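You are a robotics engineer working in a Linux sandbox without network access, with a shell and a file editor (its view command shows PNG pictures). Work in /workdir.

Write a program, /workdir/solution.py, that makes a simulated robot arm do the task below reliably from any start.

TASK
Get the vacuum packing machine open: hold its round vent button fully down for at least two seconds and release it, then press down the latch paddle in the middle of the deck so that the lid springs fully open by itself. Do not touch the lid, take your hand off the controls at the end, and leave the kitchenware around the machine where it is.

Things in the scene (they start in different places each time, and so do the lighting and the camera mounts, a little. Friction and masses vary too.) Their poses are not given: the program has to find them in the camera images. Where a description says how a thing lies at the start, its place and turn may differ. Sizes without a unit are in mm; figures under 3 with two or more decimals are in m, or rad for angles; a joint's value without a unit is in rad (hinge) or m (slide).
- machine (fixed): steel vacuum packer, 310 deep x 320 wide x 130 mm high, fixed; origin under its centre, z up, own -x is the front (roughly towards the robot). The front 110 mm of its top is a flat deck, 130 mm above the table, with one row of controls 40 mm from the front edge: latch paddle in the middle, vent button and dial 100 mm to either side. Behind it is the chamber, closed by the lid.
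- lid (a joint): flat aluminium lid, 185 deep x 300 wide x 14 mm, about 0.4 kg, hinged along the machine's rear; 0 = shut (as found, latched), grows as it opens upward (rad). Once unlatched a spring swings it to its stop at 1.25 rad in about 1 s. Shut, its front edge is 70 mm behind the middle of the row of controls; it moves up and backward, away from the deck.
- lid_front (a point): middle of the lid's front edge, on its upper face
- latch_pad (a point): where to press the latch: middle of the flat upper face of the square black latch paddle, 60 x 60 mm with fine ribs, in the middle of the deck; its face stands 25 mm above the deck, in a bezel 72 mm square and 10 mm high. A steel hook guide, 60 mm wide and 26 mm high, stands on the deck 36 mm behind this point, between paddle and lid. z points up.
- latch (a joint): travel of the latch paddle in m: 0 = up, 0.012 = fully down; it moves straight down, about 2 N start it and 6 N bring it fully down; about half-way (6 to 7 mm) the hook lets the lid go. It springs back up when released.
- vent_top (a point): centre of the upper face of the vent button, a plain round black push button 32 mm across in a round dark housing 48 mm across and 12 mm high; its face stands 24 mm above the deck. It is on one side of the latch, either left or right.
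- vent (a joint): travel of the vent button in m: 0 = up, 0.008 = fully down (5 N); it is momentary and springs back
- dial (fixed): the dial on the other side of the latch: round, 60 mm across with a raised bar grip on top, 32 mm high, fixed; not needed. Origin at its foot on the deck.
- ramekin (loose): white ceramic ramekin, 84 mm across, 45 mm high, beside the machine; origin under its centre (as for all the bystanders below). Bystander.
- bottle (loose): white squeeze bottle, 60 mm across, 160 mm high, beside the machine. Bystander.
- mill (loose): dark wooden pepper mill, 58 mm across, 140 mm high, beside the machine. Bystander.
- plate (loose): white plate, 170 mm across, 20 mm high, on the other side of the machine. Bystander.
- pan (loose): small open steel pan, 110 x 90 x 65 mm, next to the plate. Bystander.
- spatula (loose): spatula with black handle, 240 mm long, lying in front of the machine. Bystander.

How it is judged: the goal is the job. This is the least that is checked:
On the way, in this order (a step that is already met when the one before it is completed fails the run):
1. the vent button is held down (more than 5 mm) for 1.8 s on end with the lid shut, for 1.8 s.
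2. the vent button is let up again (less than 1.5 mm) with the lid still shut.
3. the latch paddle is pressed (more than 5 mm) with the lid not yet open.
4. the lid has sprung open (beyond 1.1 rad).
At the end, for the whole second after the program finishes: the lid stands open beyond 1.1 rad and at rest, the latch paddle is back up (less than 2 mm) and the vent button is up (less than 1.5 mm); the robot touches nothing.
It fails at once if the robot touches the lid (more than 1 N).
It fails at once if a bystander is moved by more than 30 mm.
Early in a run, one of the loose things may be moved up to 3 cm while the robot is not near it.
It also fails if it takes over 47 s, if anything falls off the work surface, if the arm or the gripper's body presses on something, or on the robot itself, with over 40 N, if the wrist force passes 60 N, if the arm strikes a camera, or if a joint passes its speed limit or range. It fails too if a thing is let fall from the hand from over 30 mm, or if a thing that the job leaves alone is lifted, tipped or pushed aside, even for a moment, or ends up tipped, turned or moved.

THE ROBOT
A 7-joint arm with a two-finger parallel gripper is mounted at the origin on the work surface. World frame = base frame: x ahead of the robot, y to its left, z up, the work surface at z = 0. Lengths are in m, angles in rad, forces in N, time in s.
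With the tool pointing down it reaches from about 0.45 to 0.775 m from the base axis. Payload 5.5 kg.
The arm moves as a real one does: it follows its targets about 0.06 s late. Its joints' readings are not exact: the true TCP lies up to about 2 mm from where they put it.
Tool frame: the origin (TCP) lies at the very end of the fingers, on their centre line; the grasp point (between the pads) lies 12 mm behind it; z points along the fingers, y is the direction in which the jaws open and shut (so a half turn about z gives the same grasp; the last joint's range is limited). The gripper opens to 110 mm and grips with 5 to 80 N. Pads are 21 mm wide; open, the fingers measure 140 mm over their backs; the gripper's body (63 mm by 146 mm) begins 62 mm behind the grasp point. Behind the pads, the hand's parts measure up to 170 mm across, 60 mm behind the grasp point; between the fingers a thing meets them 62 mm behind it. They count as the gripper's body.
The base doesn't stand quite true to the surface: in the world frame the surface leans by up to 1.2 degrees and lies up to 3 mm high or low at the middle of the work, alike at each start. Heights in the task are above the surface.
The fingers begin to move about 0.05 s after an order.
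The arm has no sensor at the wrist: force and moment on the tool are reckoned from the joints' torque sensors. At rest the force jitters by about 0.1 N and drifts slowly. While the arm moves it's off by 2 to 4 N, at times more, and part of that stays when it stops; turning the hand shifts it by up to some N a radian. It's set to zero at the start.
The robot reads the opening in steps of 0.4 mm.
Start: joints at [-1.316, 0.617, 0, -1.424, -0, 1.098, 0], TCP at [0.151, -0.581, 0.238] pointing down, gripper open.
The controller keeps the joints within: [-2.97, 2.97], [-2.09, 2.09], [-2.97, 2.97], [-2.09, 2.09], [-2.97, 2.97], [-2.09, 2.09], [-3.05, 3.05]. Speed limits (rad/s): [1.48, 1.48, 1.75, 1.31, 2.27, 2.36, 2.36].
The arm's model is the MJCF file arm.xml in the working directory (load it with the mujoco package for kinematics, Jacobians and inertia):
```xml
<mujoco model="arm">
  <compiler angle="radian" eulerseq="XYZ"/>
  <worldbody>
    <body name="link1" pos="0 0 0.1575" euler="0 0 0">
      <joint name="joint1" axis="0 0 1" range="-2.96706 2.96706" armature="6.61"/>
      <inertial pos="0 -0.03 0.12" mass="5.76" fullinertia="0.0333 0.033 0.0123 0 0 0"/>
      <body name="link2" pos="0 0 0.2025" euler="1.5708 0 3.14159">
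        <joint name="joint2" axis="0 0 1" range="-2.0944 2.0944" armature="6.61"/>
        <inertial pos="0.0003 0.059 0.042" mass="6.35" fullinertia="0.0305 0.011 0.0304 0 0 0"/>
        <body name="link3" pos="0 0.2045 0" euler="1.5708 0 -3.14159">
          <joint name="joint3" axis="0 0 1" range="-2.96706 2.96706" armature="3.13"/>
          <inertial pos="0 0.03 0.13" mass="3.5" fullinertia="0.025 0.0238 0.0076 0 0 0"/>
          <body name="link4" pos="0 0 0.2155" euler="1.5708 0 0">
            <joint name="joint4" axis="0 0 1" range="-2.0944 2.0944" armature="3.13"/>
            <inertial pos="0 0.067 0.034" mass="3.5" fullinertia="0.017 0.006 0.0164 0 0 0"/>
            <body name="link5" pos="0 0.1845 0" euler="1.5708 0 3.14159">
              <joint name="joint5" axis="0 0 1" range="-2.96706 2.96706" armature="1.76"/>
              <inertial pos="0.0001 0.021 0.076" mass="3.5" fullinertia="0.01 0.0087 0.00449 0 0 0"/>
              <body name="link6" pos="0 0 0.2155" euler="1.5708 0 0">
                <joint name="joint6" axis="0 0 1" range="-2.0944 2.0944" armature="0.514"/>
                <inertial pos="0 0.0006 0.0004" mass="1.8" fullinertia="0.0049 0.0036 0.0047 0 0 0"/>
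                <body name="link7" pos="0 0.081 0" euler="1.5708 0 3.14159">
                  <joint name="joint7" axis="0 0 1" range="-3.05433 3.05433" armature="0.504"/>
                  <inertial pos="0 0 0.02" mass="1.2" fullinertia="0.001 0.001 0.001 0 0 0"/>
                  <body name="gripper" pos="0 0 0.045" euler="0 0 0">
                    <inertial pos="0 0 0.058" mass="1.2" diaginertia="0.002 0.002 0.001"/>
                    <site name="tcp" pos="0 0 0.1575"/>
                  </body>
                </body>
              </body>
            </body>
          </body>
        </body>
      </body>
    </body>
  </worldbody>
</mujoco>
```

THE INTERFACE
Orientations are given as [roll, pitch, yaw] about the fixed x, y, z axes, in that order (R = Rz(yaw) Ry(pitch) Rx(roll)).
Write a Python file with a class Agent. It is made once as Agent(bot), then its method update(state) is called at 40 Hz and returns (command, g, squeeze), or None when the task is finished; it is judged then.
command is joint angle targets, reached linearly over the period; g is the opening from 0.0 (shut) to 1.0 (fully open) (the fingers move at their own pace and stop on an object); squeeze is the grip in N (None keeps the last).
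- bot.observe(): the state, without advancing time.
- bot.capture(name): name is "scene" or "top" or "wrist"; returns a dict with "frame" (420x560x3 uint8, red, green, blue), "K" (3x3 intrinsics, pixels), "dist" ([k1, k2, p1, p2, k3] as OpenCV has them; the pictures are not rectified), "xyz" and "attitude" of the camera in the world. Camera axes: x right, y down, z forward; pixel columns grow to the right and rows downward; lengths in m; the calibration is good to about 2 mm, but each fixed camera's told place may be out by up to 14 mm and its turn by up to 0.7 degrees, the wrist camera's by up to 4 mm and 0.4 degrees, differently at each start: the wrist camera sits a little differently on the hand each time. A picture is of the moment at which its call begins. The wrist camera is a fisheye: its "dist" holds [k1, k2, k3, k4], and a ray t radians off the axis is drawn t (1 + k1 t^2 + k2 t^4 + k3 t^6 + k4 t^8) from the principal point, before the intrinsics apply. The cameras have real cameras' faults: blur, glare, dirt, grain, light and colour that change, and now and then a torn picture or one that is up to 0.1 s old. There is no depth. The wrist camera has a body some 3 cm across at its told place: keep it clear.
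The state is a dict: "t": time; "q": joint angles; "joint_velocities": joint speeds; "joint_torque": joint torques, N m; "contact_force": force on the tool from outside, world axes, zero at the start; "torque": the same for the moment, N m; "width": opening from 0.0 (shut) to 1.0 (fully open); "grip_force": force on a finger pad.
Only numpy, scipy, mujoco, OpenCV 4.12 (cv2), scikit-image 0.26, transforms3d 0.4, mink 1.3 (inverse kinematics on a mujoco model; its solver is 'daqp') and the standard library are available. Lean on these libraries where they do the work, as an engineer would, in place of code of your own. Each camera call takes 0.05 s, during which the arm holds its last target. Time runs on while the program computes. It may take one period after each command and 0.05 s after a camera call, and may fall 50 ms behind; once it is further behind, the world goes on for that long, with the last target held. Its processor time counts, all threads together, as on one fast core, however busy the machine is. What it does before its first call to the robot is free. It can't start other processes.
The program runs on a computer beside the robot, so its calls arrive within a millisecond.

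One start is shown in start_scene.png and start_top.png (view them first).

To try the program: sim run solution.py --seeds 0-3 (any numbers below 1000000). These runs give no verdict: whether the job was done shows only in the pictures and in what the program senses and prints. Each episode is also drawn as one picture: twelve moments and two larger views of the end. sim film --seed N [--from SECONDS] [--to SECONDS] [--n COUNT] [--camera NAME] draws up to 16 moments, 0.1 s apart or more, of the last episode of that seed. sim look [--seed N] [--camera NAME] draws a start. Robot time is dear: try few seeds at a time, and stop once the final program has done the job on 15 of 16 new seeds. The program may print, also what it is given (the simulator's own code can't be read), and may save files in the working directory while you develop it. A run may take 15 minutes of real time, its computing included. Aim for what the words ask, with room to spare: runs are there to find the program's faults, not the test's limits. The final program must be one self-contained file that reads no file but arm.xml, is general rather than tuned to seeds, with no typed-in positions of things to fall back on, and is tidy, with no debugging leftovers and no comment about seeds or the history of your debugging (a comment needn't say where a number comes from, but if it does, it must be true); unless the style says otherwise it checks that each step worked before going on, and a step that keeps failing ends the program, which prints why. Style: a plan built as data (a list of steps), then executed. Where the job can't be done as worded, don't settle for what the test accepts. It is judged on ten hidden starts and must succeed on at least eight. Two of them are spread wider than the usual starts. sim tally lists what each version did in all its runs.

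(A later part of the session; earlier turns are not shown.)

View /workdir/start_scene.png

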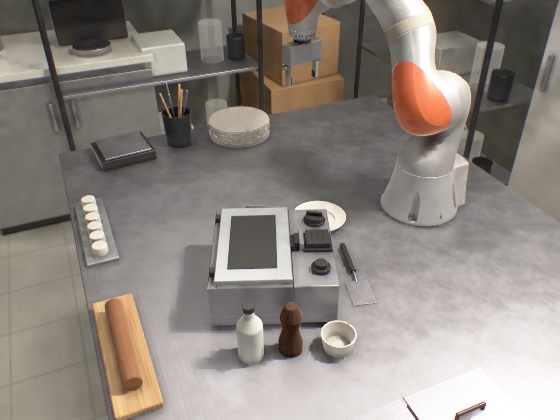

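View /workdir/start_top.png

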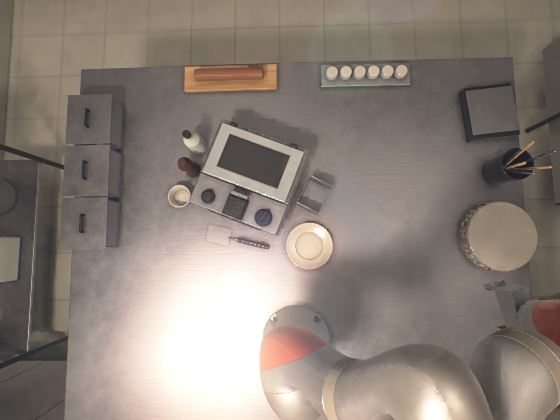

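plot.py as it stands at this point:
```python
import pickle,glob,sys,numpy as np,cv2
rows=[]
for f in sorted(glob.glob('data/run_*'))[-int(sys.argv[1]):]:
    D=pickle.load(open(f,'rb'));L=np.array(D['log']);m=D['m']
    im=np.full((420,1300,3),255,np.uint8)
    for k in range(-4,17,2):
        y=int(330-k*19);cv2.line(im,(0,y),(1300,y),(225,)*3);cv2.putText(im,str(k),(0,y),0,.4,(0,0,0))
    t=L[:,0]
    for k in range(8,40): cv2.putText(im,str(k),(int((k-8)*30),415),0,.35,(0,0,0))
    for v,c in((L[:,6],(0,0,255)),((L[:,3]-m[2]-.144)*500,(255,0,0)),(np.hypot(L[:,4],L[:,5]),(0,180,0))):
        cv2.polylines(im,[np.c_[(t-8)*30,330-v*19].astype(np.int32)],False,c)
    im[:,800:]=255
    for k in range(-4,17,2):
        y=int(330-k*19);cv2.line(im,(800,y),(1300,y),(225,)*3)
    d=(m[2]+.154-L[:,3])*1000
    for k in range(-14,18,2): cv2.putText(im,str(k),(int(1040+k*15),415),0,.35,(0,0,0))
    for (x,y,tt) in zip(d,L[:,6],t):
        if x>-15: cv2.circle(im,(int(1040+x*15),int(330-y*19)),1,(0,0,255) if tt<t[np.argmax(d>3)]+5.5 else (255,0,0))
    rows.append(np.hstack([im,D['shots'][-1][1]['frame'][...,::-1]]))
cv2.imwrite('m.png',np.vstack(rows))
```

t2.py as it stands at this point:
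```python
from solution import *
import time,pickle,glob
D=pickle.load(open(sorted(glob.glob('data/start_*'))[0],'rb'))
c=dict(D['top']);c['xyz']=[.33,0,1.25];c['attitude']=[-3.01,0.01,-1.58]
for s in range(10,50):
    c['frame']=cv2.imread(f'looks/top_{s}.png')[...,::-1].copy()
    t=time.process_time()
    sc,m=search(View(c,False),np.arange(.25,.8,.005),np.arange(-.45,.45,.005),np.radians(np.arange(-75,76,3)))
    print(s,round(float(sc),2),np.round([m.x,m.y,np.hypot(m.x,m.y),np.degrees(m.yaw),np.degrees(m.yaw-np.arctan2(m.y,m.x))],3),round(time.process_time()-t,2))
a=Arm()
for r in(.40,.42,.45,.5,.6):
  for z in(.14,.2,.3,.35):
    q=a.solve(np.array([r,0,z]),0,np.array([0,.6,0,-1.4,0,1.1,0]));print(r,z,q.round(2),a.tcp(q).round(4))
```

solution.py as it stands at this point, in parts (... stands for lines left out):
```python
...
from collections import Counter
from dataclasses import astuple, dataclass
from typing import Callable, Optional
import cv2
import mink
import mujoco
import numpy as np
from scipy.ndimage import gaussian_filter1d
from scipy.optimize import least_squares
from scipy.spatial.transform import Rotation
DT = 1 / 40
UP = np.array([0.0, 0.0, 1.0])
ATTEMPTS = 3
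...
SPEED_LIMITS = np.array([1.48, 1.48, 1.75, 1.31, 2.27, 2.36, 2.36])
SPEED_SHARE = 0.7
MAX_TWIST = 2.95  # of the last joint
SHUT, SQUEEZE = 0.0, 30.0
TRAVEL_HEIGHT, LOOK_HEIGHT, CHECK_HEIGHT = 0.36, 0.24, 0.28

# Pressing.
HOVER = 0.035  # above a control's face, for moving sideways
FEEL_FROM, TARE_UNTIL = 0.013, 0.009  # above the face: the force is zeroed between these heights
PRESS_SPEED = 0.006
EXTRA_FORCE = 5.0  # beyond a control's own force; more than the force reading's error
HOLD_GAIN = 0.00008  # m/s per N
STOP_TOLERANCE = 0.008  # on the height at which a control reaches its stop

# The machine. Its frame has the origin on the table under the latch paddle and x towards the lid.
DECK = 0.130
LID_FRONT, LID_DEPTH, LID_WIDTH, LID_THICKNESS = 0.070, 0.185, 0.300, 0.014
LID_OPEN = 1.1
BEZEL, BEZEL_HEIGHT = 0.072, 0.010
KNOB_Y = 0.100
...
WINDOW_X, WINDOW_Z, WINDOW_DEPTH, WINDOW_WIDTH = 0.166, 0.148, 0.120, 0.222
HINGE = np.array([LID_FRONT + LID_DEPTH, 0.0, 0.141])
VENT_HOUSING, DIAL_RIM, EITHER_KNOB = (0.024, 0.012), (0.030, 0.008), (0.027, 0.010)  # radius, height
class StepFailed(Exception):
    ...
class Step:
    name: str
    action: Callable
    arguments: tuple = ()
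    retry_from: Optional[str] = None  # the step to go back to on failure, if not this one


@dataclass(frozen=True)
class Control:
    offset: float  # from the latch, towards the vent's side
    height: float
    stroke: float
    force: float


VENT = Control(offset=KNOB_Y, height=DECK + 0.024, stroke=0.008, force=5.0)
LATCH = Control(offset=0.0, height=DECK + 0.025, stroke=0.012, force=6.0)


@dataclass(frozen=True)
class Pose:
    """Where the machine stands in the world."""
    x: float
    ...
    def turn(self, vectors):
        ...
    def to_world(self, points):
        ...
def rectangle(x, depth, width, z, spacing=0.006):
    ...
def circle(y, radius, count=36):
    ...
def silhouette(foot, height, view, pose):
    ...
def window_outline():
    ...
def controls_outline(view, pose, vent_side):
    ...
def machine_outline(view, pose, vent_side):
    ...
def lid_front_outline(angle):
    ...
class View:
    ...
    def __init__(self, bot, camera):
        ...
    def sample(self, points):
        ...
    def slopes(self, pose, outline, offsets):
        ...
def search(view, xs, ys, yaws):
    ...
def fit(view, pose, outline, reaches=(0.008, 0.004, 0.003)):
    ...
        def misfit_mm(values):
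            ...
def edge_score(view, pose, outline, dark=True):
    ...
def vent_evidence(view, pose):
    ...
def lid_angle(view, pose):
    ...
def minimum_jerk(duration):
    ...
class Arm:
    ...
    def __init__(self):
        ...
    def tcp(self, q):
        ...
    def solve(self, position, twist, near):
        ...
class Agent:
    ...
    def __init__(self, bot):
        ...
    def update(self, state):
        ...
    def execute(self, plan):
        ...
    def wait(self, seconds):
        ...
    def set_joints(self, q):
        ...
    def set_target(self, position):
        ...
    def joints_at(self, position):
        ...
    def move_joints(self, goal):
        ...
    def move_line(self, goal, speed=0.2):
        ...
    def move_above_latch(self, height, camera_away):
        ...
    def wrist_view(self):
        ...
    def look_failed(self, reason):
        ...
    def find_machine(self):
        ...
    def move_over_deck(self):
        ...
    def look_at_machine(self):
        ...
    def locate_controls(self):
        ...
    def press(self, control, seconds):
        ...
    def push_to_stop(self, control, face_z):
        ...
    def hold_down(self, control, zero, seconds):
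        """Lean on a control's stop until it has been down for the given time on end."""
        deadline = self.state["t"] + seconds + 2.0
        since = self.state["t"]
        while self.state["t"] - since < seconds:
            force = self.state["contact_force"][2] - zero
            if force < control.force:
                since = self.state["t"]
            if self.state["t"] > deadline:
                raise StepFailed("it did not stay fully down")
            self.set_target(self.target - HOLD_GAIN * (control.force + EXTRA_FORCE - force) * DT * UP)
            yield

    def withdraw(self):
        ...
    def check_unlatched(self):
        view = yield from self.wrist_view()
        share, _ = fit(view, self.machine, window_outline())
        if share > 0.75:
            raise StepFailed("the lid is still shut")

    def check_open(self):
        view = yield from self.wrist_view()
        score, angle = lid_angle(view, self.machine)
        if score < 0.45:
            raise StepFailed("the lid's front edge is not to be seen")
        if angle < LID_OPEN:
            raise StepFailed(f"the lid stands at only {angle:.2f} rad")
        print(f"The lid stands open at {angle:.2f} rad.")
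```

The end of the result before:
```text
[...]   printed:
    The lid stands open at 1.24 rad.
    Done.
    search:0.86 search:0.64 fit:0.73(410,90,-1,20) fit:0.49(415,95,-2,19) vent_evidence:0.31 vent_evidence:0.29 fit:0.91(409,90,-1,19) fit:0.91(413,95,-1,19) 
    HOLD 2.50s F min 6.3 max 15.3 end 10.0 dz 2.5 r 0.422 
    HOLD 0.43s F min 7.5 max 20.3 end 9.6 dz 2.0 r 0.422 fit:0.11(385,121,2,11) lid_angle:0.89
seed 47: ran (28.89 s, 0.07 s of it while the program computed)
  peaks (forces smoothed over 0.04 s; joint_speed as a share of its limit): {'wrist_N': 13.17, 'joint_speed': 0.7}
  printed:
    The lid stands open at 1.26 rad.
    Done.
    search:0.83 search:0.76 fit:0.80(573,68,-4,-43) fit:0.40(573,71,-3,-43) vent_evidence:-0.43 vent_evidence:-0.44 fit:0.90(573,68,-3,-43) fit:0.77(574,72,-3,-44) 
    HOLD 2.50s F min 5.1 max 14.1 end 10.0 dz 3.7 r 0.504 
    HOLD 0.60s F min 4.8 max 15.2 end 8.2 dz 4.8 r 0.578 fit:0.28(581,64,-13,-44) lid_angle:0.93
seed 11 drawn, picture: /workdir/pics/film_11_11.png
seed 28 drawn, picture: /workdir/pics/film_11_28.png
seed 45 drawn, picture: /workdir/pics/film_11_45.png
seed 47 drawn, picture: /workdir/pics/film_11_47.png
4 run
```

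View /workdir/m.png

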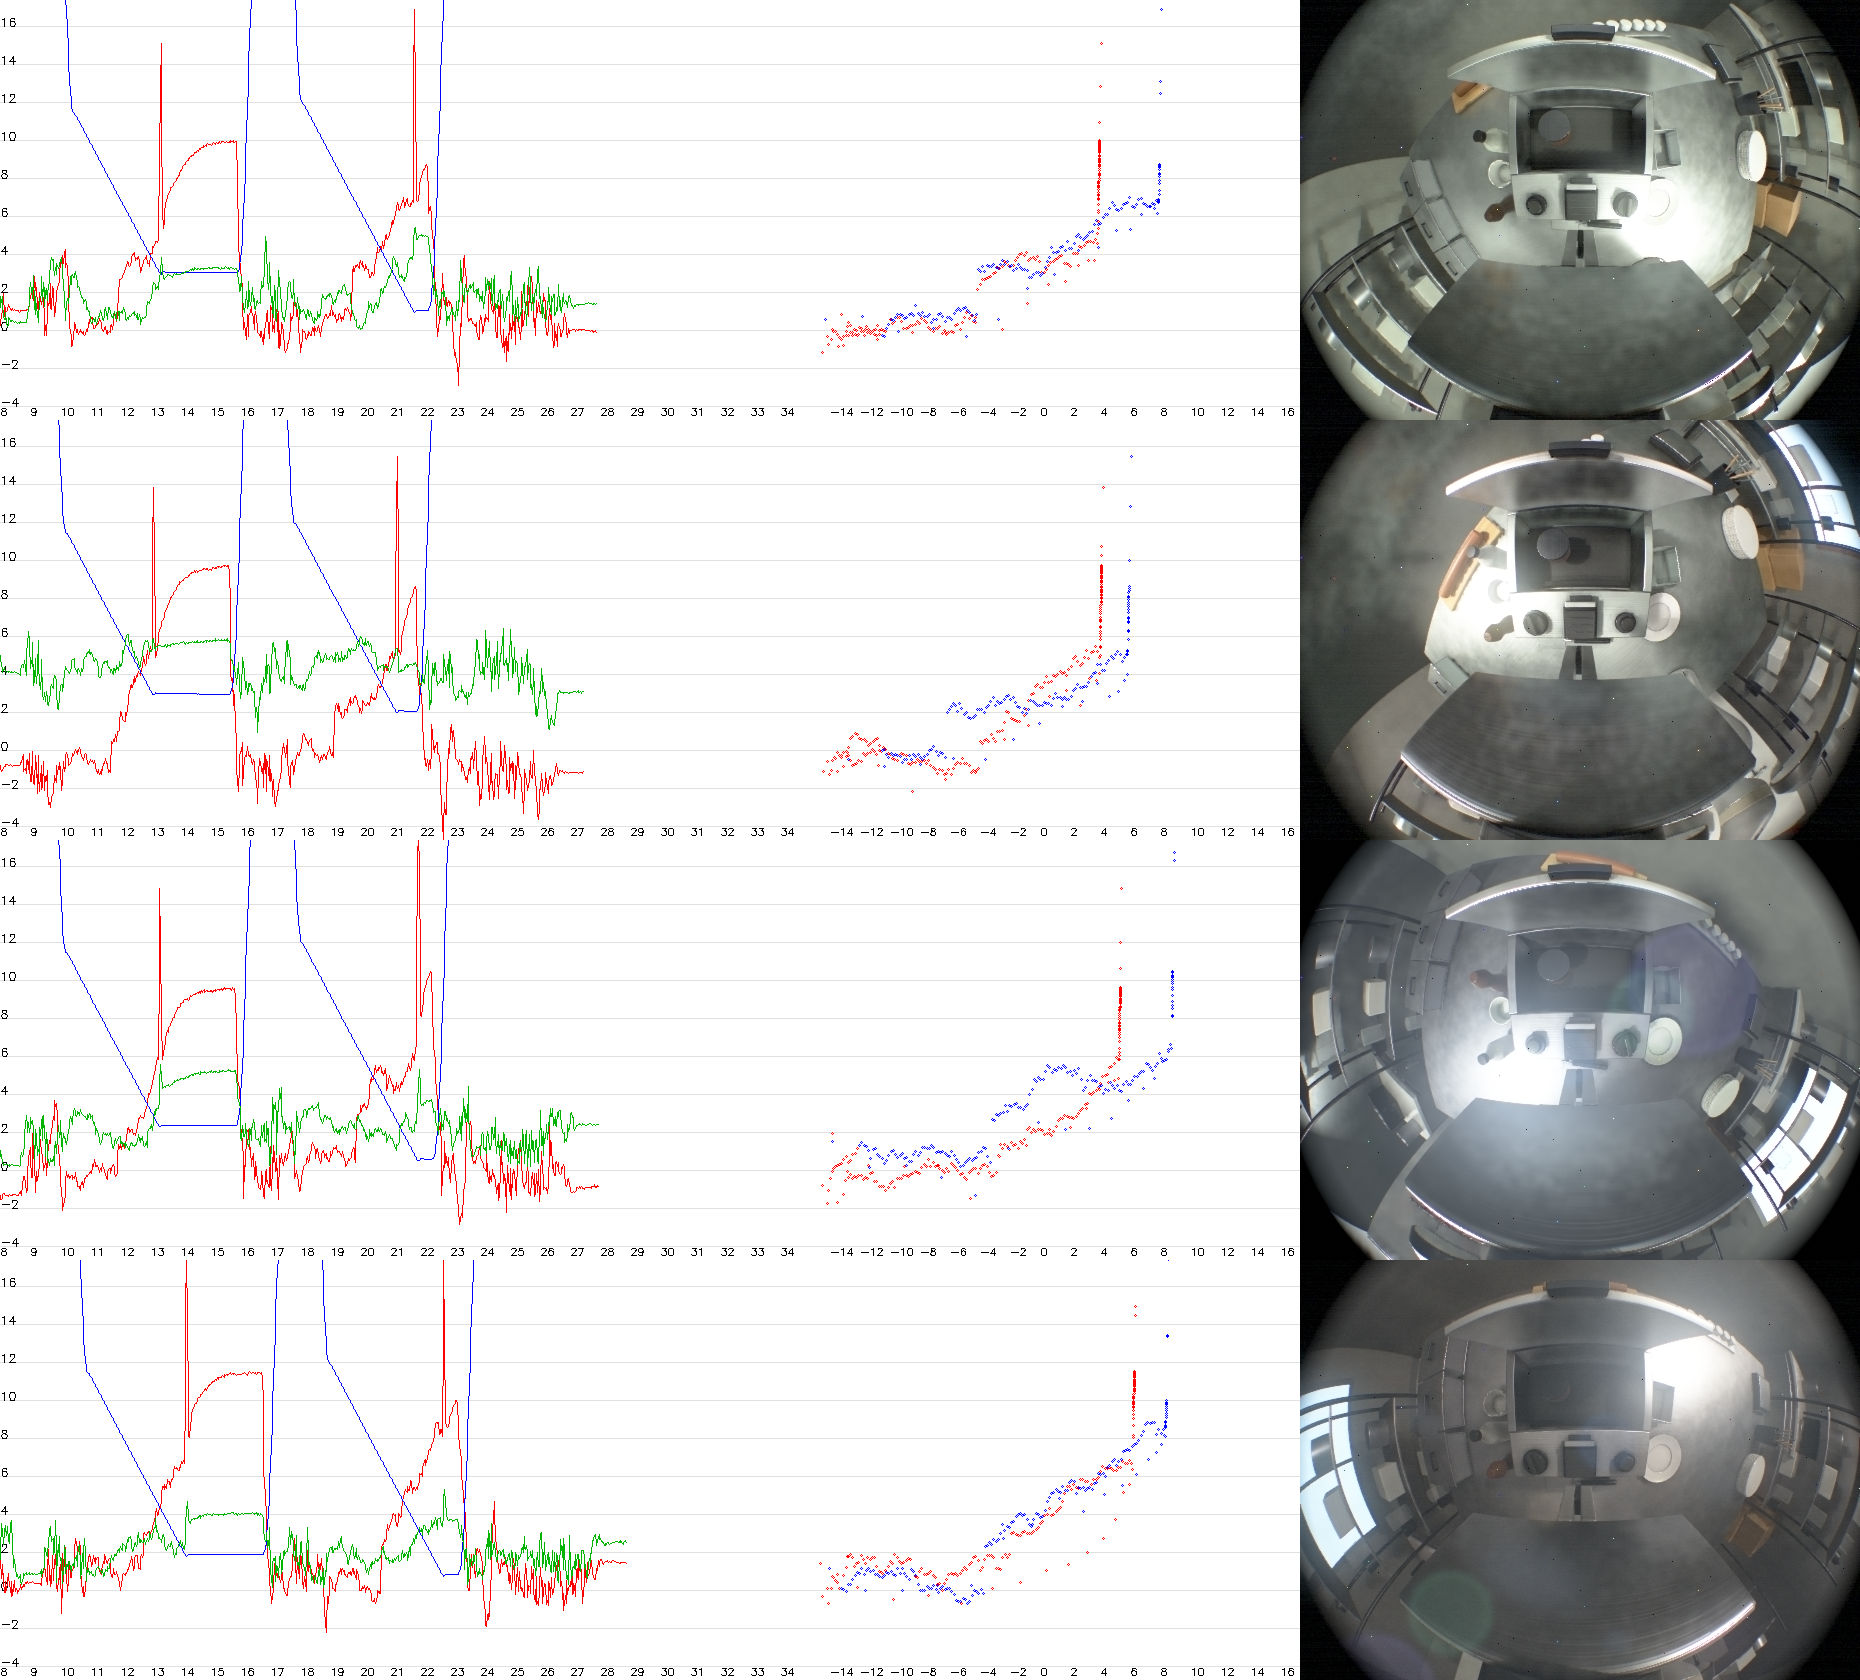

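```bash
cd /workdir; python - <<'E'
s=open('solution.py').read()
s=s.replace("FEEL_FROM, TARE_UNTIL = 0.013, 0.009","FEEL_FROM, TARE_UNTIL = 0.015, 0.011").replace("STOP_TOLERANCE = 0.008","STOP_TOLERANCE = 0.011")
s=s.replace('''        share, _ = fit(view, self.machine, window_outline())
        if share > 0.75:''','''        share, pose = fit(view, self.machine, window_outline())
        if share > 0.75 and abs(pose.z - self.machine.z) < 0.012:''')
open('solution.py','w').write(s)
E
for s in $(seq 50 169); do f=$(sim look --seed $s --camera top | awk '{print $2}'); mv $f looks/top_$s.png; done
cat > t6.py <<'E'
from solution import *
import pickle,glob
class B:
    def __init__(s,c): s.c=c
    def capture(s,n): return s.c
for f in sorted(glob.glob('data/run*')):
    D=pickle.load(open(f,'rb'));m=Pose(*D['m']);v=View(B([c for n,c in D['shots'] if n=='wrist'][0]),'wrist')
    sh,p=fit(v,m,window_outline());print('shut view:',round(sh,2),round(p.z-m.z,4),np.round(lid_angle(v,m),2))
D=pickle.load(open(sorted(glob.glob('data/start_*'))[0],'rb'))
c=dict(D['top']);c['xyz']=[.33,0,1.25];c['attitude']=[-3.01,0.01,-1.58]
R=[]
for s in range(10,170):
    c['frame']=cv2.imread(f'looks/top_{s}.png')[...,::-1].copy()
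    sc,m=search(View(B(c),'top'),np.arange(.28,.8,.005),np.arange(-.48,.48,.005),np.radians(np.arange(-75,76,3)))
    r=[np.hypot(*m.to_world((0,y,0))[:2]) for y in(.1,-.1)]
    R.append([s,sc,m.x,m.y,np.degrees(m.yaw),min(r),max(r),np.degrees(m.yaw-np.arctan2(m.y,m.x))])
R=np.array(R);np.set_printoptions(precision=3,suppress=True,linewidth=200)
print(R.min(0),R.max(0),sep='\n')
for k,sg in((1,1),(5,1),(6,-1),(7,1),(7,-1)): print(k,R[np.argsort(sg*R[:,k])[:4]],sep='\n')
E
python t6.py
```

```text
shut view: 1.0 -0.0005 [0.57 0.9 ]
shut view: 1.0 0.0015 [0.5  1.06]
shut view: 1.0 -0.0008 [0.52 0.86]
shut view: 1.0 -0.0012 [0.43 0.92]
shut view: 1.0 0.0001 [0.47 0.92]
shut view: 1.0 0.0012 [0.61 1.08]
[ 10.      0.723   0.395  -0.225 -42.      0.412   0.437 -59.251]
[169.      0.882   0.585   0.225  45.      0.557   0.667  55.886]
1
[[123.      0.723   0.41   -0.195 -27.      0.462   0.468  -1.564]
 [ 39.      0.742   0.43    0.08    0.      0.43    0.466 -10.539]
 [ 78.      0.744   0.42    0.145  30.      0.437   0.474  10.953]
 [ 11.      0.749   0.465   0.11  -24.      0.425   0.544 -37.309]]
5
[[111.      0.844   0.4    -0.11  -24.      0.412   0.441  -8.624]
 [ 24.      0.88    0.42   -0.08  -24.      0.416   0.461 -13.216]
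 [161.      0.835   0.42    0.175  -6.      0.416   0.511 -28.62 ]
 [ 72.      0.798   0.395  -0.13  -24.      0.418   0.437  -5.783]]
6
[[ 47.      0.84    0.585   0.065 -42.      0.518   0.667 -48.34 ]
 [ 73.      0.875   0.54   -0.16   39.      0.484   0.648  55.504]
 [ 19.      0.852   0.515   0.19  -39.      0.466   0.637 -59.251]
 [163.      0.868   0.545  -0.12   36.      0.488   0.636  48.417]]
7
[[ 19.      0.852   0.515   0.19  -39.      0.466   0.637 -59.251]
 [ 21.      0.844   0.47    0.19  -27.      0.436   0.586 -49.011]
 [ 47.      0.84    0.585   0.065 -42.      0.518   0.667 -48.34 ]
 [ 94.      0.861   0.49    0.205 -24.      0.463   0.608 -46.703]]
7
[[135.      0.836   0.52   -0.1    45.      0.45    0.615  55.886]
 [ 73.      0.875   0.54   -0.16   39.      0.484   0.648  55.504]
 [163.      0.868   0.545  -0.12   36.      0.488   0.636  48.417]
 [ 56.      0.863   0.515  -0.17   30.      0.472   0.621  48.268]]
```

```bash
cd /workdir; python - <<'E'
s=open('solution.py').read()
s=s.replace("if score < 0.45:","if score < 0.65:")
s=s.replace('''class Control:
''','''class Control:
    name: str
''').replace("Control(offset=KNOB_Y",'Control("vent button", offset=KNOB_Y').replace("Control(offset=0.0",'Control("latch paddle", offset=0.0')
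s=s.replace('''        since = self.state["t"]
        while self.state["t"] - since < seconds:
            force = self.state["contact_force"][2] - zero
            if force''','''        since = self.state["t"]
        while True:
            force = self.state["contact_force"][2] - zero
            if force''').replace('''            if self.state["t"] > deadline:
''','''            if self.state["t"] - since >= seconds:
                print(f"Held the {control.name} on its stop for {seconds} s, at last with {force:.1f} N.")
                return
            if self.state["t"] > deadline:
''')
open('solution.py','w').write(s)
E
cat solution.py tail.py > dev.py; cat >> dev.py <<'E'
    skipped=False
    def press(s,c,sec):
        if c is LATCH and not s.skipped:
            s.skipped=True
            yield from s.move_line(s.machine.to_world((0,0,c.height+HOVER))); yield from s.wait(6.4); return
        yield from super().press(c,sec)
E
sim run dev.py --seeds 111
```

```text
seed 111: ran (44.21 s, 0.08 s of it while the program computed)
  peaks (forces smoothed over 0.04 s; joint_speed as a share of its limit): {'wrist_N': 16.01, 'joint_speed': 0.7}
  printed:
    Held the vent button on its stop for 2.5 s, at last with 10.0 N.
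    Could not see the lid unlatched: the lid is still shut. Trying again.
    Held the latch paddle on its stop for 0.4 s, at last with 10.1 N.
    The lid stands open at 1.25 rad.
    Done.
    search:0.86 search:0.77 fit:0.79(403,-122,-2,-22) fit:0.43(406,-120,-2,-22) vent_evidence:0.35 vent_evidence:0.35 fit:0.86(402,-122,-2,-22) fit:0.89(406,-120,-2,-21) 
    HOLD 2.50s F min 7.0 max 16.6 end 10.0 dz 1.7 r 0.442 fit:1.00(403,-122,-2,-22) 
    HOLD 0.43s F min 8.0 max 20.0 end 10.0 dz 0.7 r 0.422 fit:0.23(399,-127,-17,-19) lid_angle:0.83
seed 111 drawn, picture: /workdir/pics/film_12_111.png
1 run
```

View /workdir/pics/film_12_111.png

```bash
cd /workdir; sim run solution.py --seeds 5000-5007
```

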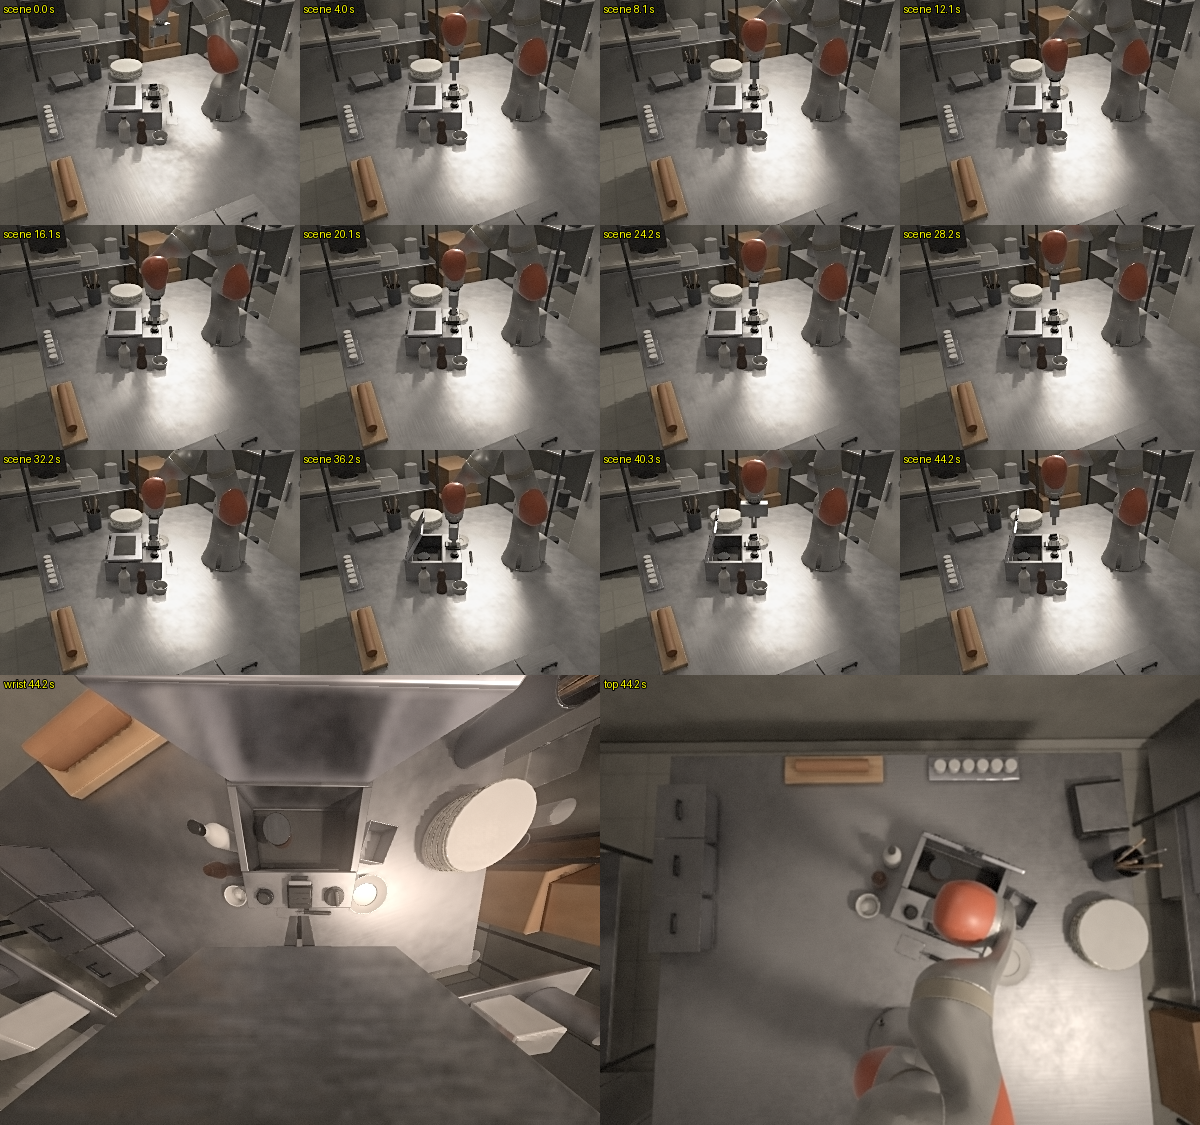

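```text
seed 5000: ran (28.82 s, 0.05 s of it while the program computed)
  peaks (forces smoothed over 0.04 s; joint_speed as a share of its limit): {'wrist_N': 15.77, 'joint_speed': 0.7}
  printed:
    Held the vent button on its stop for 2.5 s, at last with 9.9 N.
    Held the latch paddle on its stop for 0.4 s, at last with 8.9 N.
    The lid stands open at 1.25 rad.
    Done.
seed 5001: ran (30.33 s, 0.06 s of it while the program computed)
  peaks (forces smoothed over 0.04 s; joint_speed as a share of its limit): {'wrist_N': 14.11, 'joint_speed': 0.7}
  printed:
    Held the vent button on its stop for 2.5 s, at last with 9.9 N.
    Held the latch paddle on its stop for 0.4 s, at last with 9.9 N.
    The lid stands open at 1.24 rad.
    Done.
seed 5002: ran (30.49 s, 0.07 s of it while the program computed)
  peaks (forces smoothed over 0.04 s; joint_speed as a share of its limit): {'wrist_N': 15.87, 'joint_speed': 0.7}
  printed:
    Held the vent button on its stop for 2.5 s, at last with 10.0 N.
    Held the latch paddle on its stop for 0.4 s, at last with 9.1 N.
    Could not see the lid fully open: the lid's front edge is not to be seen. Trying again.
    Could not see the lid fully open: the lid's front edge is not to be seen. Trying again.
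    Stopped: could not see the lid fully open: the lid's front edge is not to be seen.
seed 5003: ran (30.32 s, 0.05 s of it while the program computed)
  peaks (forces smoothed over 0.04 s; joint_speed as a share of its limit): {'wrist_N': 13.72, 'joint_speed': 0.7}
  printed:
    Held the vent button on its stop for 2.5 s, at last with 10.0 N.
    Held the latch paddle on its stop for 0.4 s, at last with 9.7 N.
    The lid stands open at 1.24 rad.
    Done.
seed 5004: ran (31.14 s, 0.07 s of it while the program computed)
  peaks (forces smoothed over 0.04 s; joint_speed as a share of its limit): {'wrist_N': 16.36, 'joint_speed': 0.7}
  printed:
    Held the vent button on its stop for 2.5 s, at last with 10.0 N.
    Held the latch paddle on its stop for 0.4 s, at last with 9.8 N.
    Could not see the lid fully open: the lid's front edge is not to be seen. Trying again.
    Could not see the lid fully open: the lid's front edge is not to be seen. Trying again.
    Stopped: could not see the lid fully open: the lid's front edge is not to be seen.
seed 5005: ran (31.06 s, 0.06 s of it while the program computed)
  peaks (forces smoothed over 0.04 s; joint_speed as a share of its limit): {'wrist_N': 15.59, 'joint_speed': 0.7}
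  printed:
    Held the vent button on its stop for 2.5 s, at last with 9.9 N.
    Held the latch paddle on its stop for 0.4 s, at last with 9.6 N.
    The lid stands open at 1.26 rad.
    Done.
seed 5006: ran (29.92 s, 0.07 s of it while the program computed)
  peaks (forces smoothed over 0.04 s; joint_speed as a share of its limit): {'wrist_N': 15.9, 'joint_speed': 0.7}
  printed:
    Held the vent button on its stop for 2.5 s, at last with 10.0 N.
    Held the latch paddle on its stop for 0.4 s, at last with 9.4 N.
    The lid stands open at 1.24 rad.
    Done.
seed 5007: ran (29.4 s, 0.07 s of it while the program computed)
  peaks (forces smoothed over 0.04 s; joint_speed as a share of its limit): {'wrist_N': 16.35, 'joint_speed': 0.7}
  printed:
    Held the vent button on its stop for 2.5 s, at last with 10.1 N.
    Held the latch paddle on its stop for 0.4 s, at last with 9.3 N.
    The lid stands open at 1.24 rad.
    Done.
seed 5000 drawn, picture: /workdir/pics/film_20_5000.png
seed 5001 drawn, picture: /workdir/pics/film_20_5001.png
seed 5002 drawn, picture: /workdir/pics/film_20_5002.png
seed 5003 drawn, picture: /workdir/pics/film_20_5003.png
seed 5004 drawn, picture: /workdir/pics/film_20_5004.png
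seed 5005 drawn, picture: /workdir/pics/film_20_5005.png
seed 5006 drawn, picture: /workdir/pics/film_20_5006.png
seed 5007 drawn, picture: /workdir/pics/film_20_5007.png
8 run
```

```bash
cd /workdir; cat solution.py tail.py > dev.py; sim run dev.py --seeds 5002,5004; python plot.py 2
```

View /workdir/m.png

View /workdir/pics/film_20_5002.png

```text
seed 5002: ran (30.49 s, 0.07 s of it while the program computed)
  peaks (forces smoothed over 0.04 s; joint_speed as a share of its limit): {'wrist_N': 15.87, 'joint_speed': 0.7}
  printed:
    Held the vent button on its stop for 2.5 s, at last with 10.0 N.
    Held the latch paddle on its stop for 0.4 s, at last with 9.1 N.
    Could not see the lid fully open: the lid's front edge is not to be seen. Trying again.
    Could not see the lid fully open: the lid's front edge is not to be seen. Trying again.
    Stopped: could not see the lid fully open: the lid's front edge is not to be seen.
    search:0.78 search:0.67 fit:0.72(425,135,-3,13) fit:0.53(421,140,-2,14) vent_evidence:0.44 vent_evidence:0.39 fit:0.94(425,135,-2,13) fit:0.81(422,140,-3,14) 
    HOLD 2.50s F min 6.3 max 16.6 end 9.9 dz 4.4 r 0.464 
    HOLD 0.43s F min 6.6 max 19.5 end 9.1 dz 3.8 r 0.445 fit:0.02(420,152,-3,10) lid_angle:0.64 lid_angle:0.64 lid_angle:0.64
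seed 5004: ran (31.14 s, 0.07 s of it while the program computed)
  peaks (forces smoothed over 0.04 s; joint_speed as a share of its limit): {'wrist_N': 16.36, 'joint_speed': 0.7}
  printed:
    Held the vent button on its stop for 2.5 s, at last with 10.0 N.
    Held the latch paddle on its stop for 0.4 s, at last with 9.8 N.
    Could not see the lid fully open: the lid's front edge is not to be seen. Trying again.
    Could not see the lid fully open: the lid's front edge is not to be seen. Trying again.
    Stopped: could not see the lid fully open: the lid's front edge is not to be seen.
    search:0.88 search:0.70 fit:0.74(442,-81,-1,-8) fit:0.43(445,-77,-0,-8) vent_evidence:-0.38 vent_evidence:-0.48 fit:0.81(442,-82,-1,-8) fit:0.79(444,-77,0,-8) 
    HOLD 2.50s F min 5.2 max 13.8 end 10.0 dz -1.2 r 0.465 
    HOLD 0.43s F min 7.7 max 20.8 end 9.7 dz -0.2 r 0.450 fit:0.18(455,-71,-20,-12) lid_angle:0.58 lid_angle:0.58 lid_angle:0.58
seed 5002 drawn, picture: /workdir/pics/film_22_5002.png
seed 5004 drawn, picture: /workdir/pics/film_22_5004.png
2 run
```

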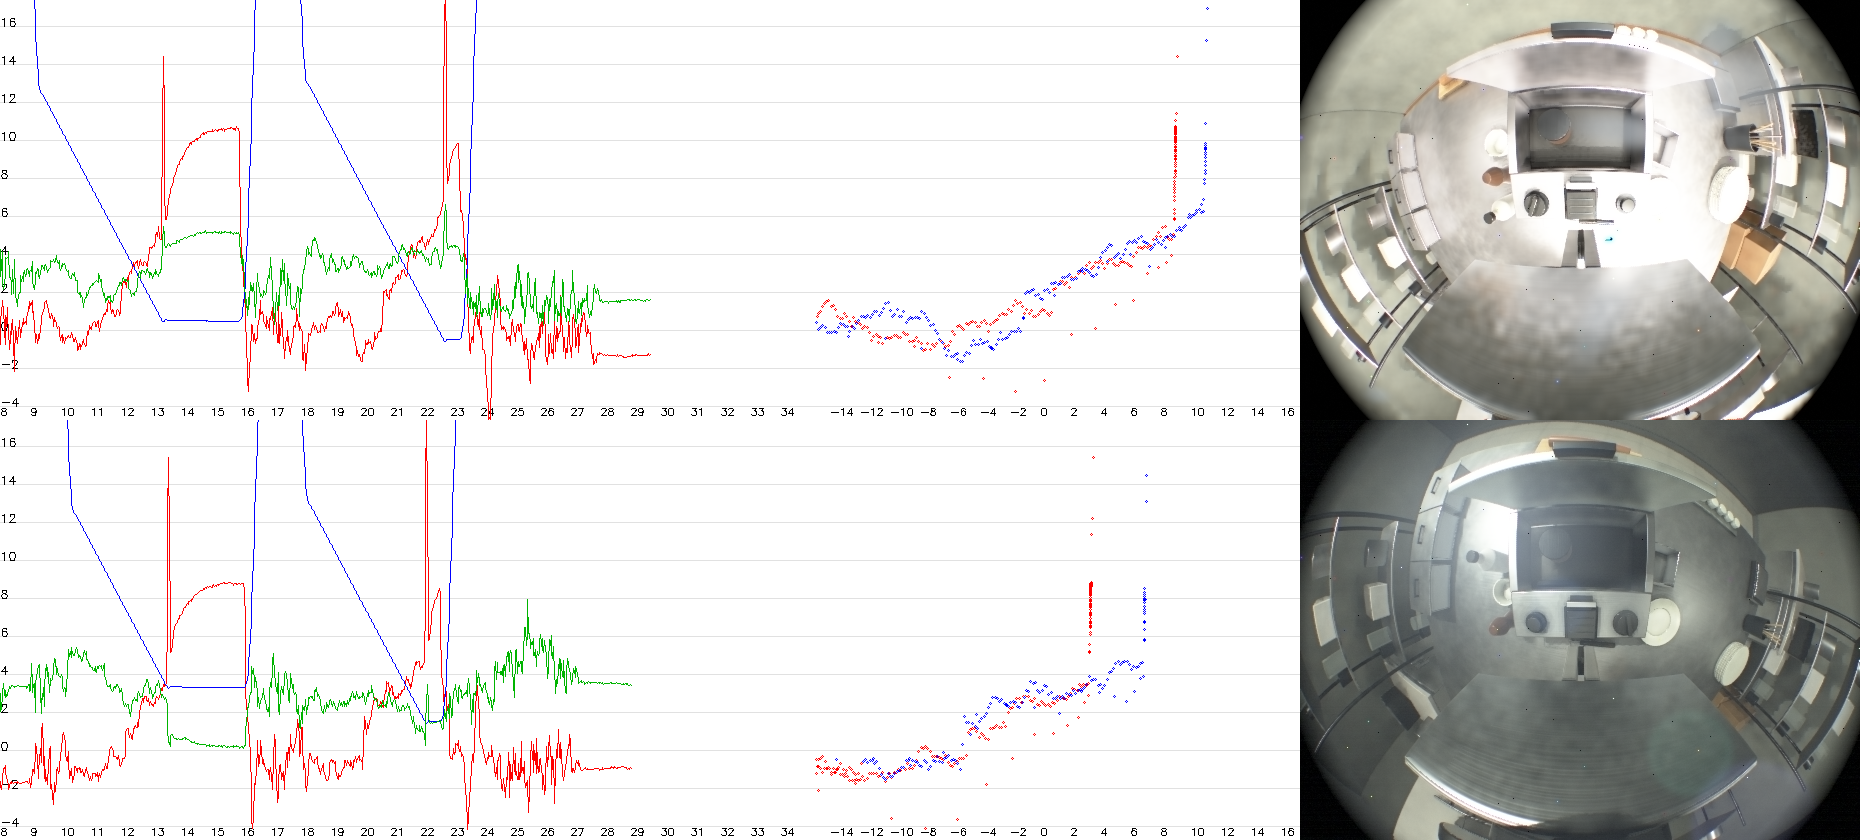

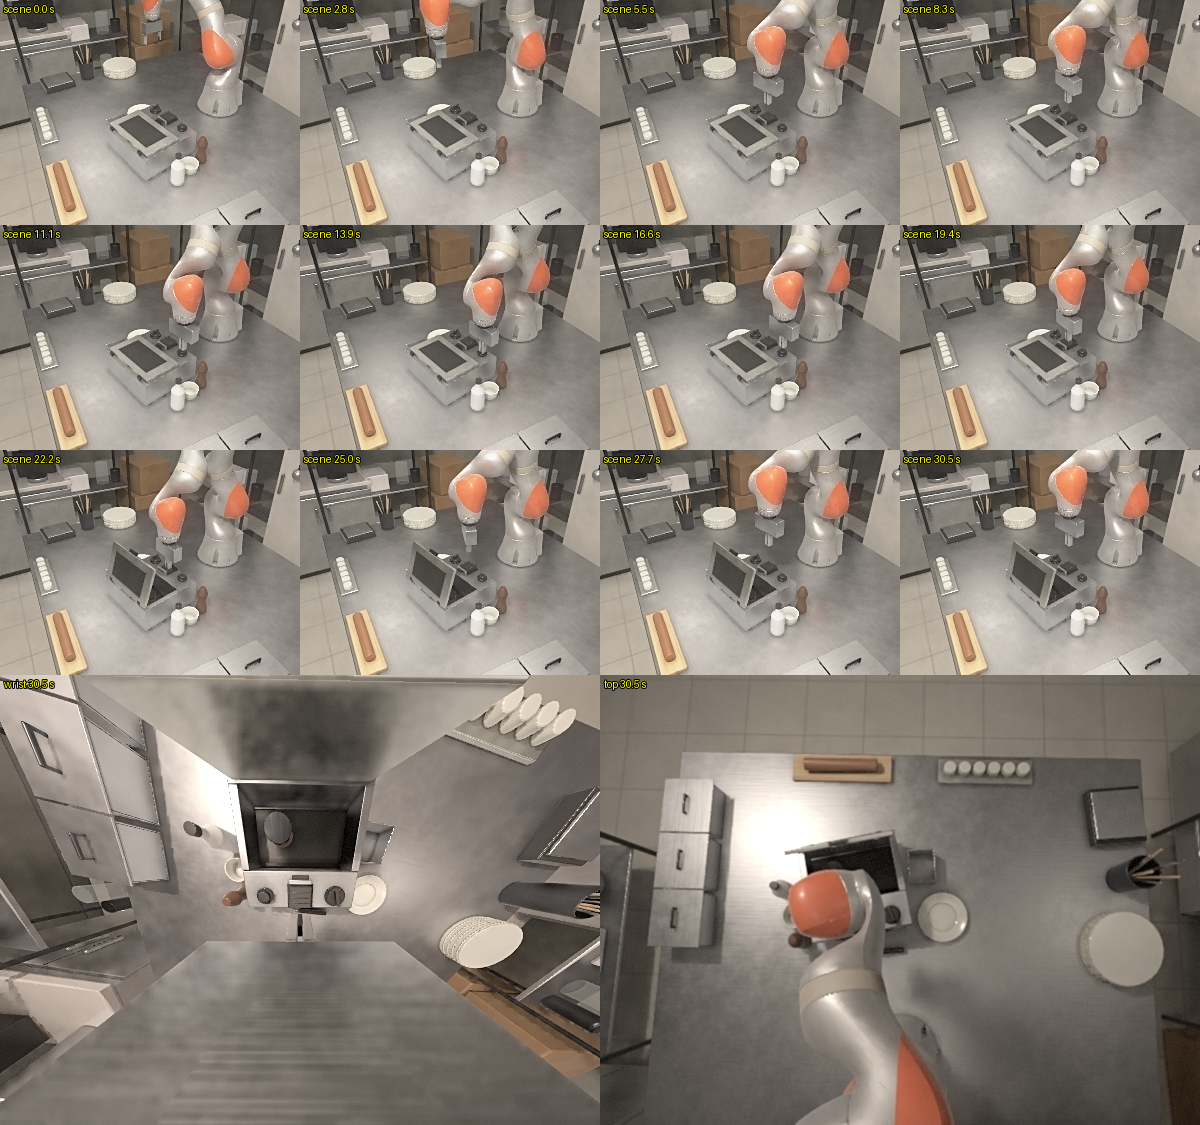

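```bash
cd /workdir; cat > t7.py <<'E'
from solution import *
import pickle,glob,itertools
class B:
    def __init__(s,c): s.c=c
    def capture(s,n): return s.c
V=[]
for f in sorted(glob.glob('data/run*')):
    D=pickle.load(open(f,'rb'));m=Pose(*D['m']);W=[c for n,c in D['shots'] if n=='wrist']
    V.append((m,View(B(W[0]),'wrist'),View(B(W[-1]),'wrist')))
def rot(face,a):
    turn = Rotation.from_euler("y", a - np.pi / 2)
    return np.hstack([HINGE + turn.apply(face[:, :3]), turn.apply(face[:, 3:])])
ims=[]
for m,_,v in V:
    X,Y=np.meshgrid(np.arange(.04,-.04,-.0004),np.arange(.07,-.07,-.0004),indexing='ij')
    P=np.stack([X,Y,0*X+.195,0*X,0*X,0*X],-1).reshape(-1,6)
    ims.append(np.exp(v.sample(m.to_world(rot(P,1.25)[:,:3]).reshape(*X.shape,3)))-20)
cv2.imwrite('m.png',np.vstack([np.hstack(ims[k:k+3]) for k in(0,3,6)]).clip(0,255).astype('u1'))
R=[]
for d,w in itertools.product(np.arange(.012,.028,.002),np.arange(.05,.074,.002)):
    face=rectangle(0,d,w,.195,.003)
    S=[max((edge_score(v,m,rot(face,a)),a) for a in np.arange(1.2,1.36,.01)) for m,_,v in V]
    R.append((np.mean(S,0)[0],d,w,np.round(S,2).T))
for r in sorted(R,key=lambda r:-r[0])[:3]: print(*r)
_,d,w,_=max(R,key=lambda r:r[0]);face=rectangle(0,d,w,.195,.003)
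for m,s,v in V: print([np.round(max((edge_score(u,m,rot(face,a)),a) for a in np.arange(0,1.45,.01)),2) for u in(s,v)])
E
python t7.py
```

View /workdir/m.png

```text
0.8458496820733734 0.012 0.052000000000000005 [[0.93 0.92 0.84 0.9  0.95 0.61 0.91 0.83 0.72]
 [1.23 1.24 1.22 1.23 1.24 1.24 1.23 1.25 1.23]]
0.8428038633631779 0.012 0.05 [[0.94 0.92 0.83 0.91 0.96 0.59 0.91 0.81 0.71]
 [1.23 1.26 1.22 1.23 1.24 1.24 1.23 1.22 1.23]]
0.8331317637216809 0.016 0.052000000000000005 [[0.97 0.91 0.74 0.91 0.97 0.51 0.89 0.81 0.78]
 [1.25 1.26 1.24 1.26 1.24 1.26 1.24 1.25 1.26]]
[array([0.53, 1.41]), array([0.93, 1.23])]
[array([0.59, 0.33]), array([0.92, 1.24])]
[array([0.56, 1.38]), array([0.84, 1.22])]
[array([0.55, 0.37]), array([0.9 , 1.23])]
[array([0.45, 0.86]), array([0.95, 1.24])]
[array([0.55, 1.05]), array([0.61, 1.24])]
[array([0.53, 1.43]), array([0.91, 1.23])]
[array([0.51, 0.28]), array([0.83, 1.25])]
[array([0.7 , 1.14]), array([0.72, 1.23])]
```

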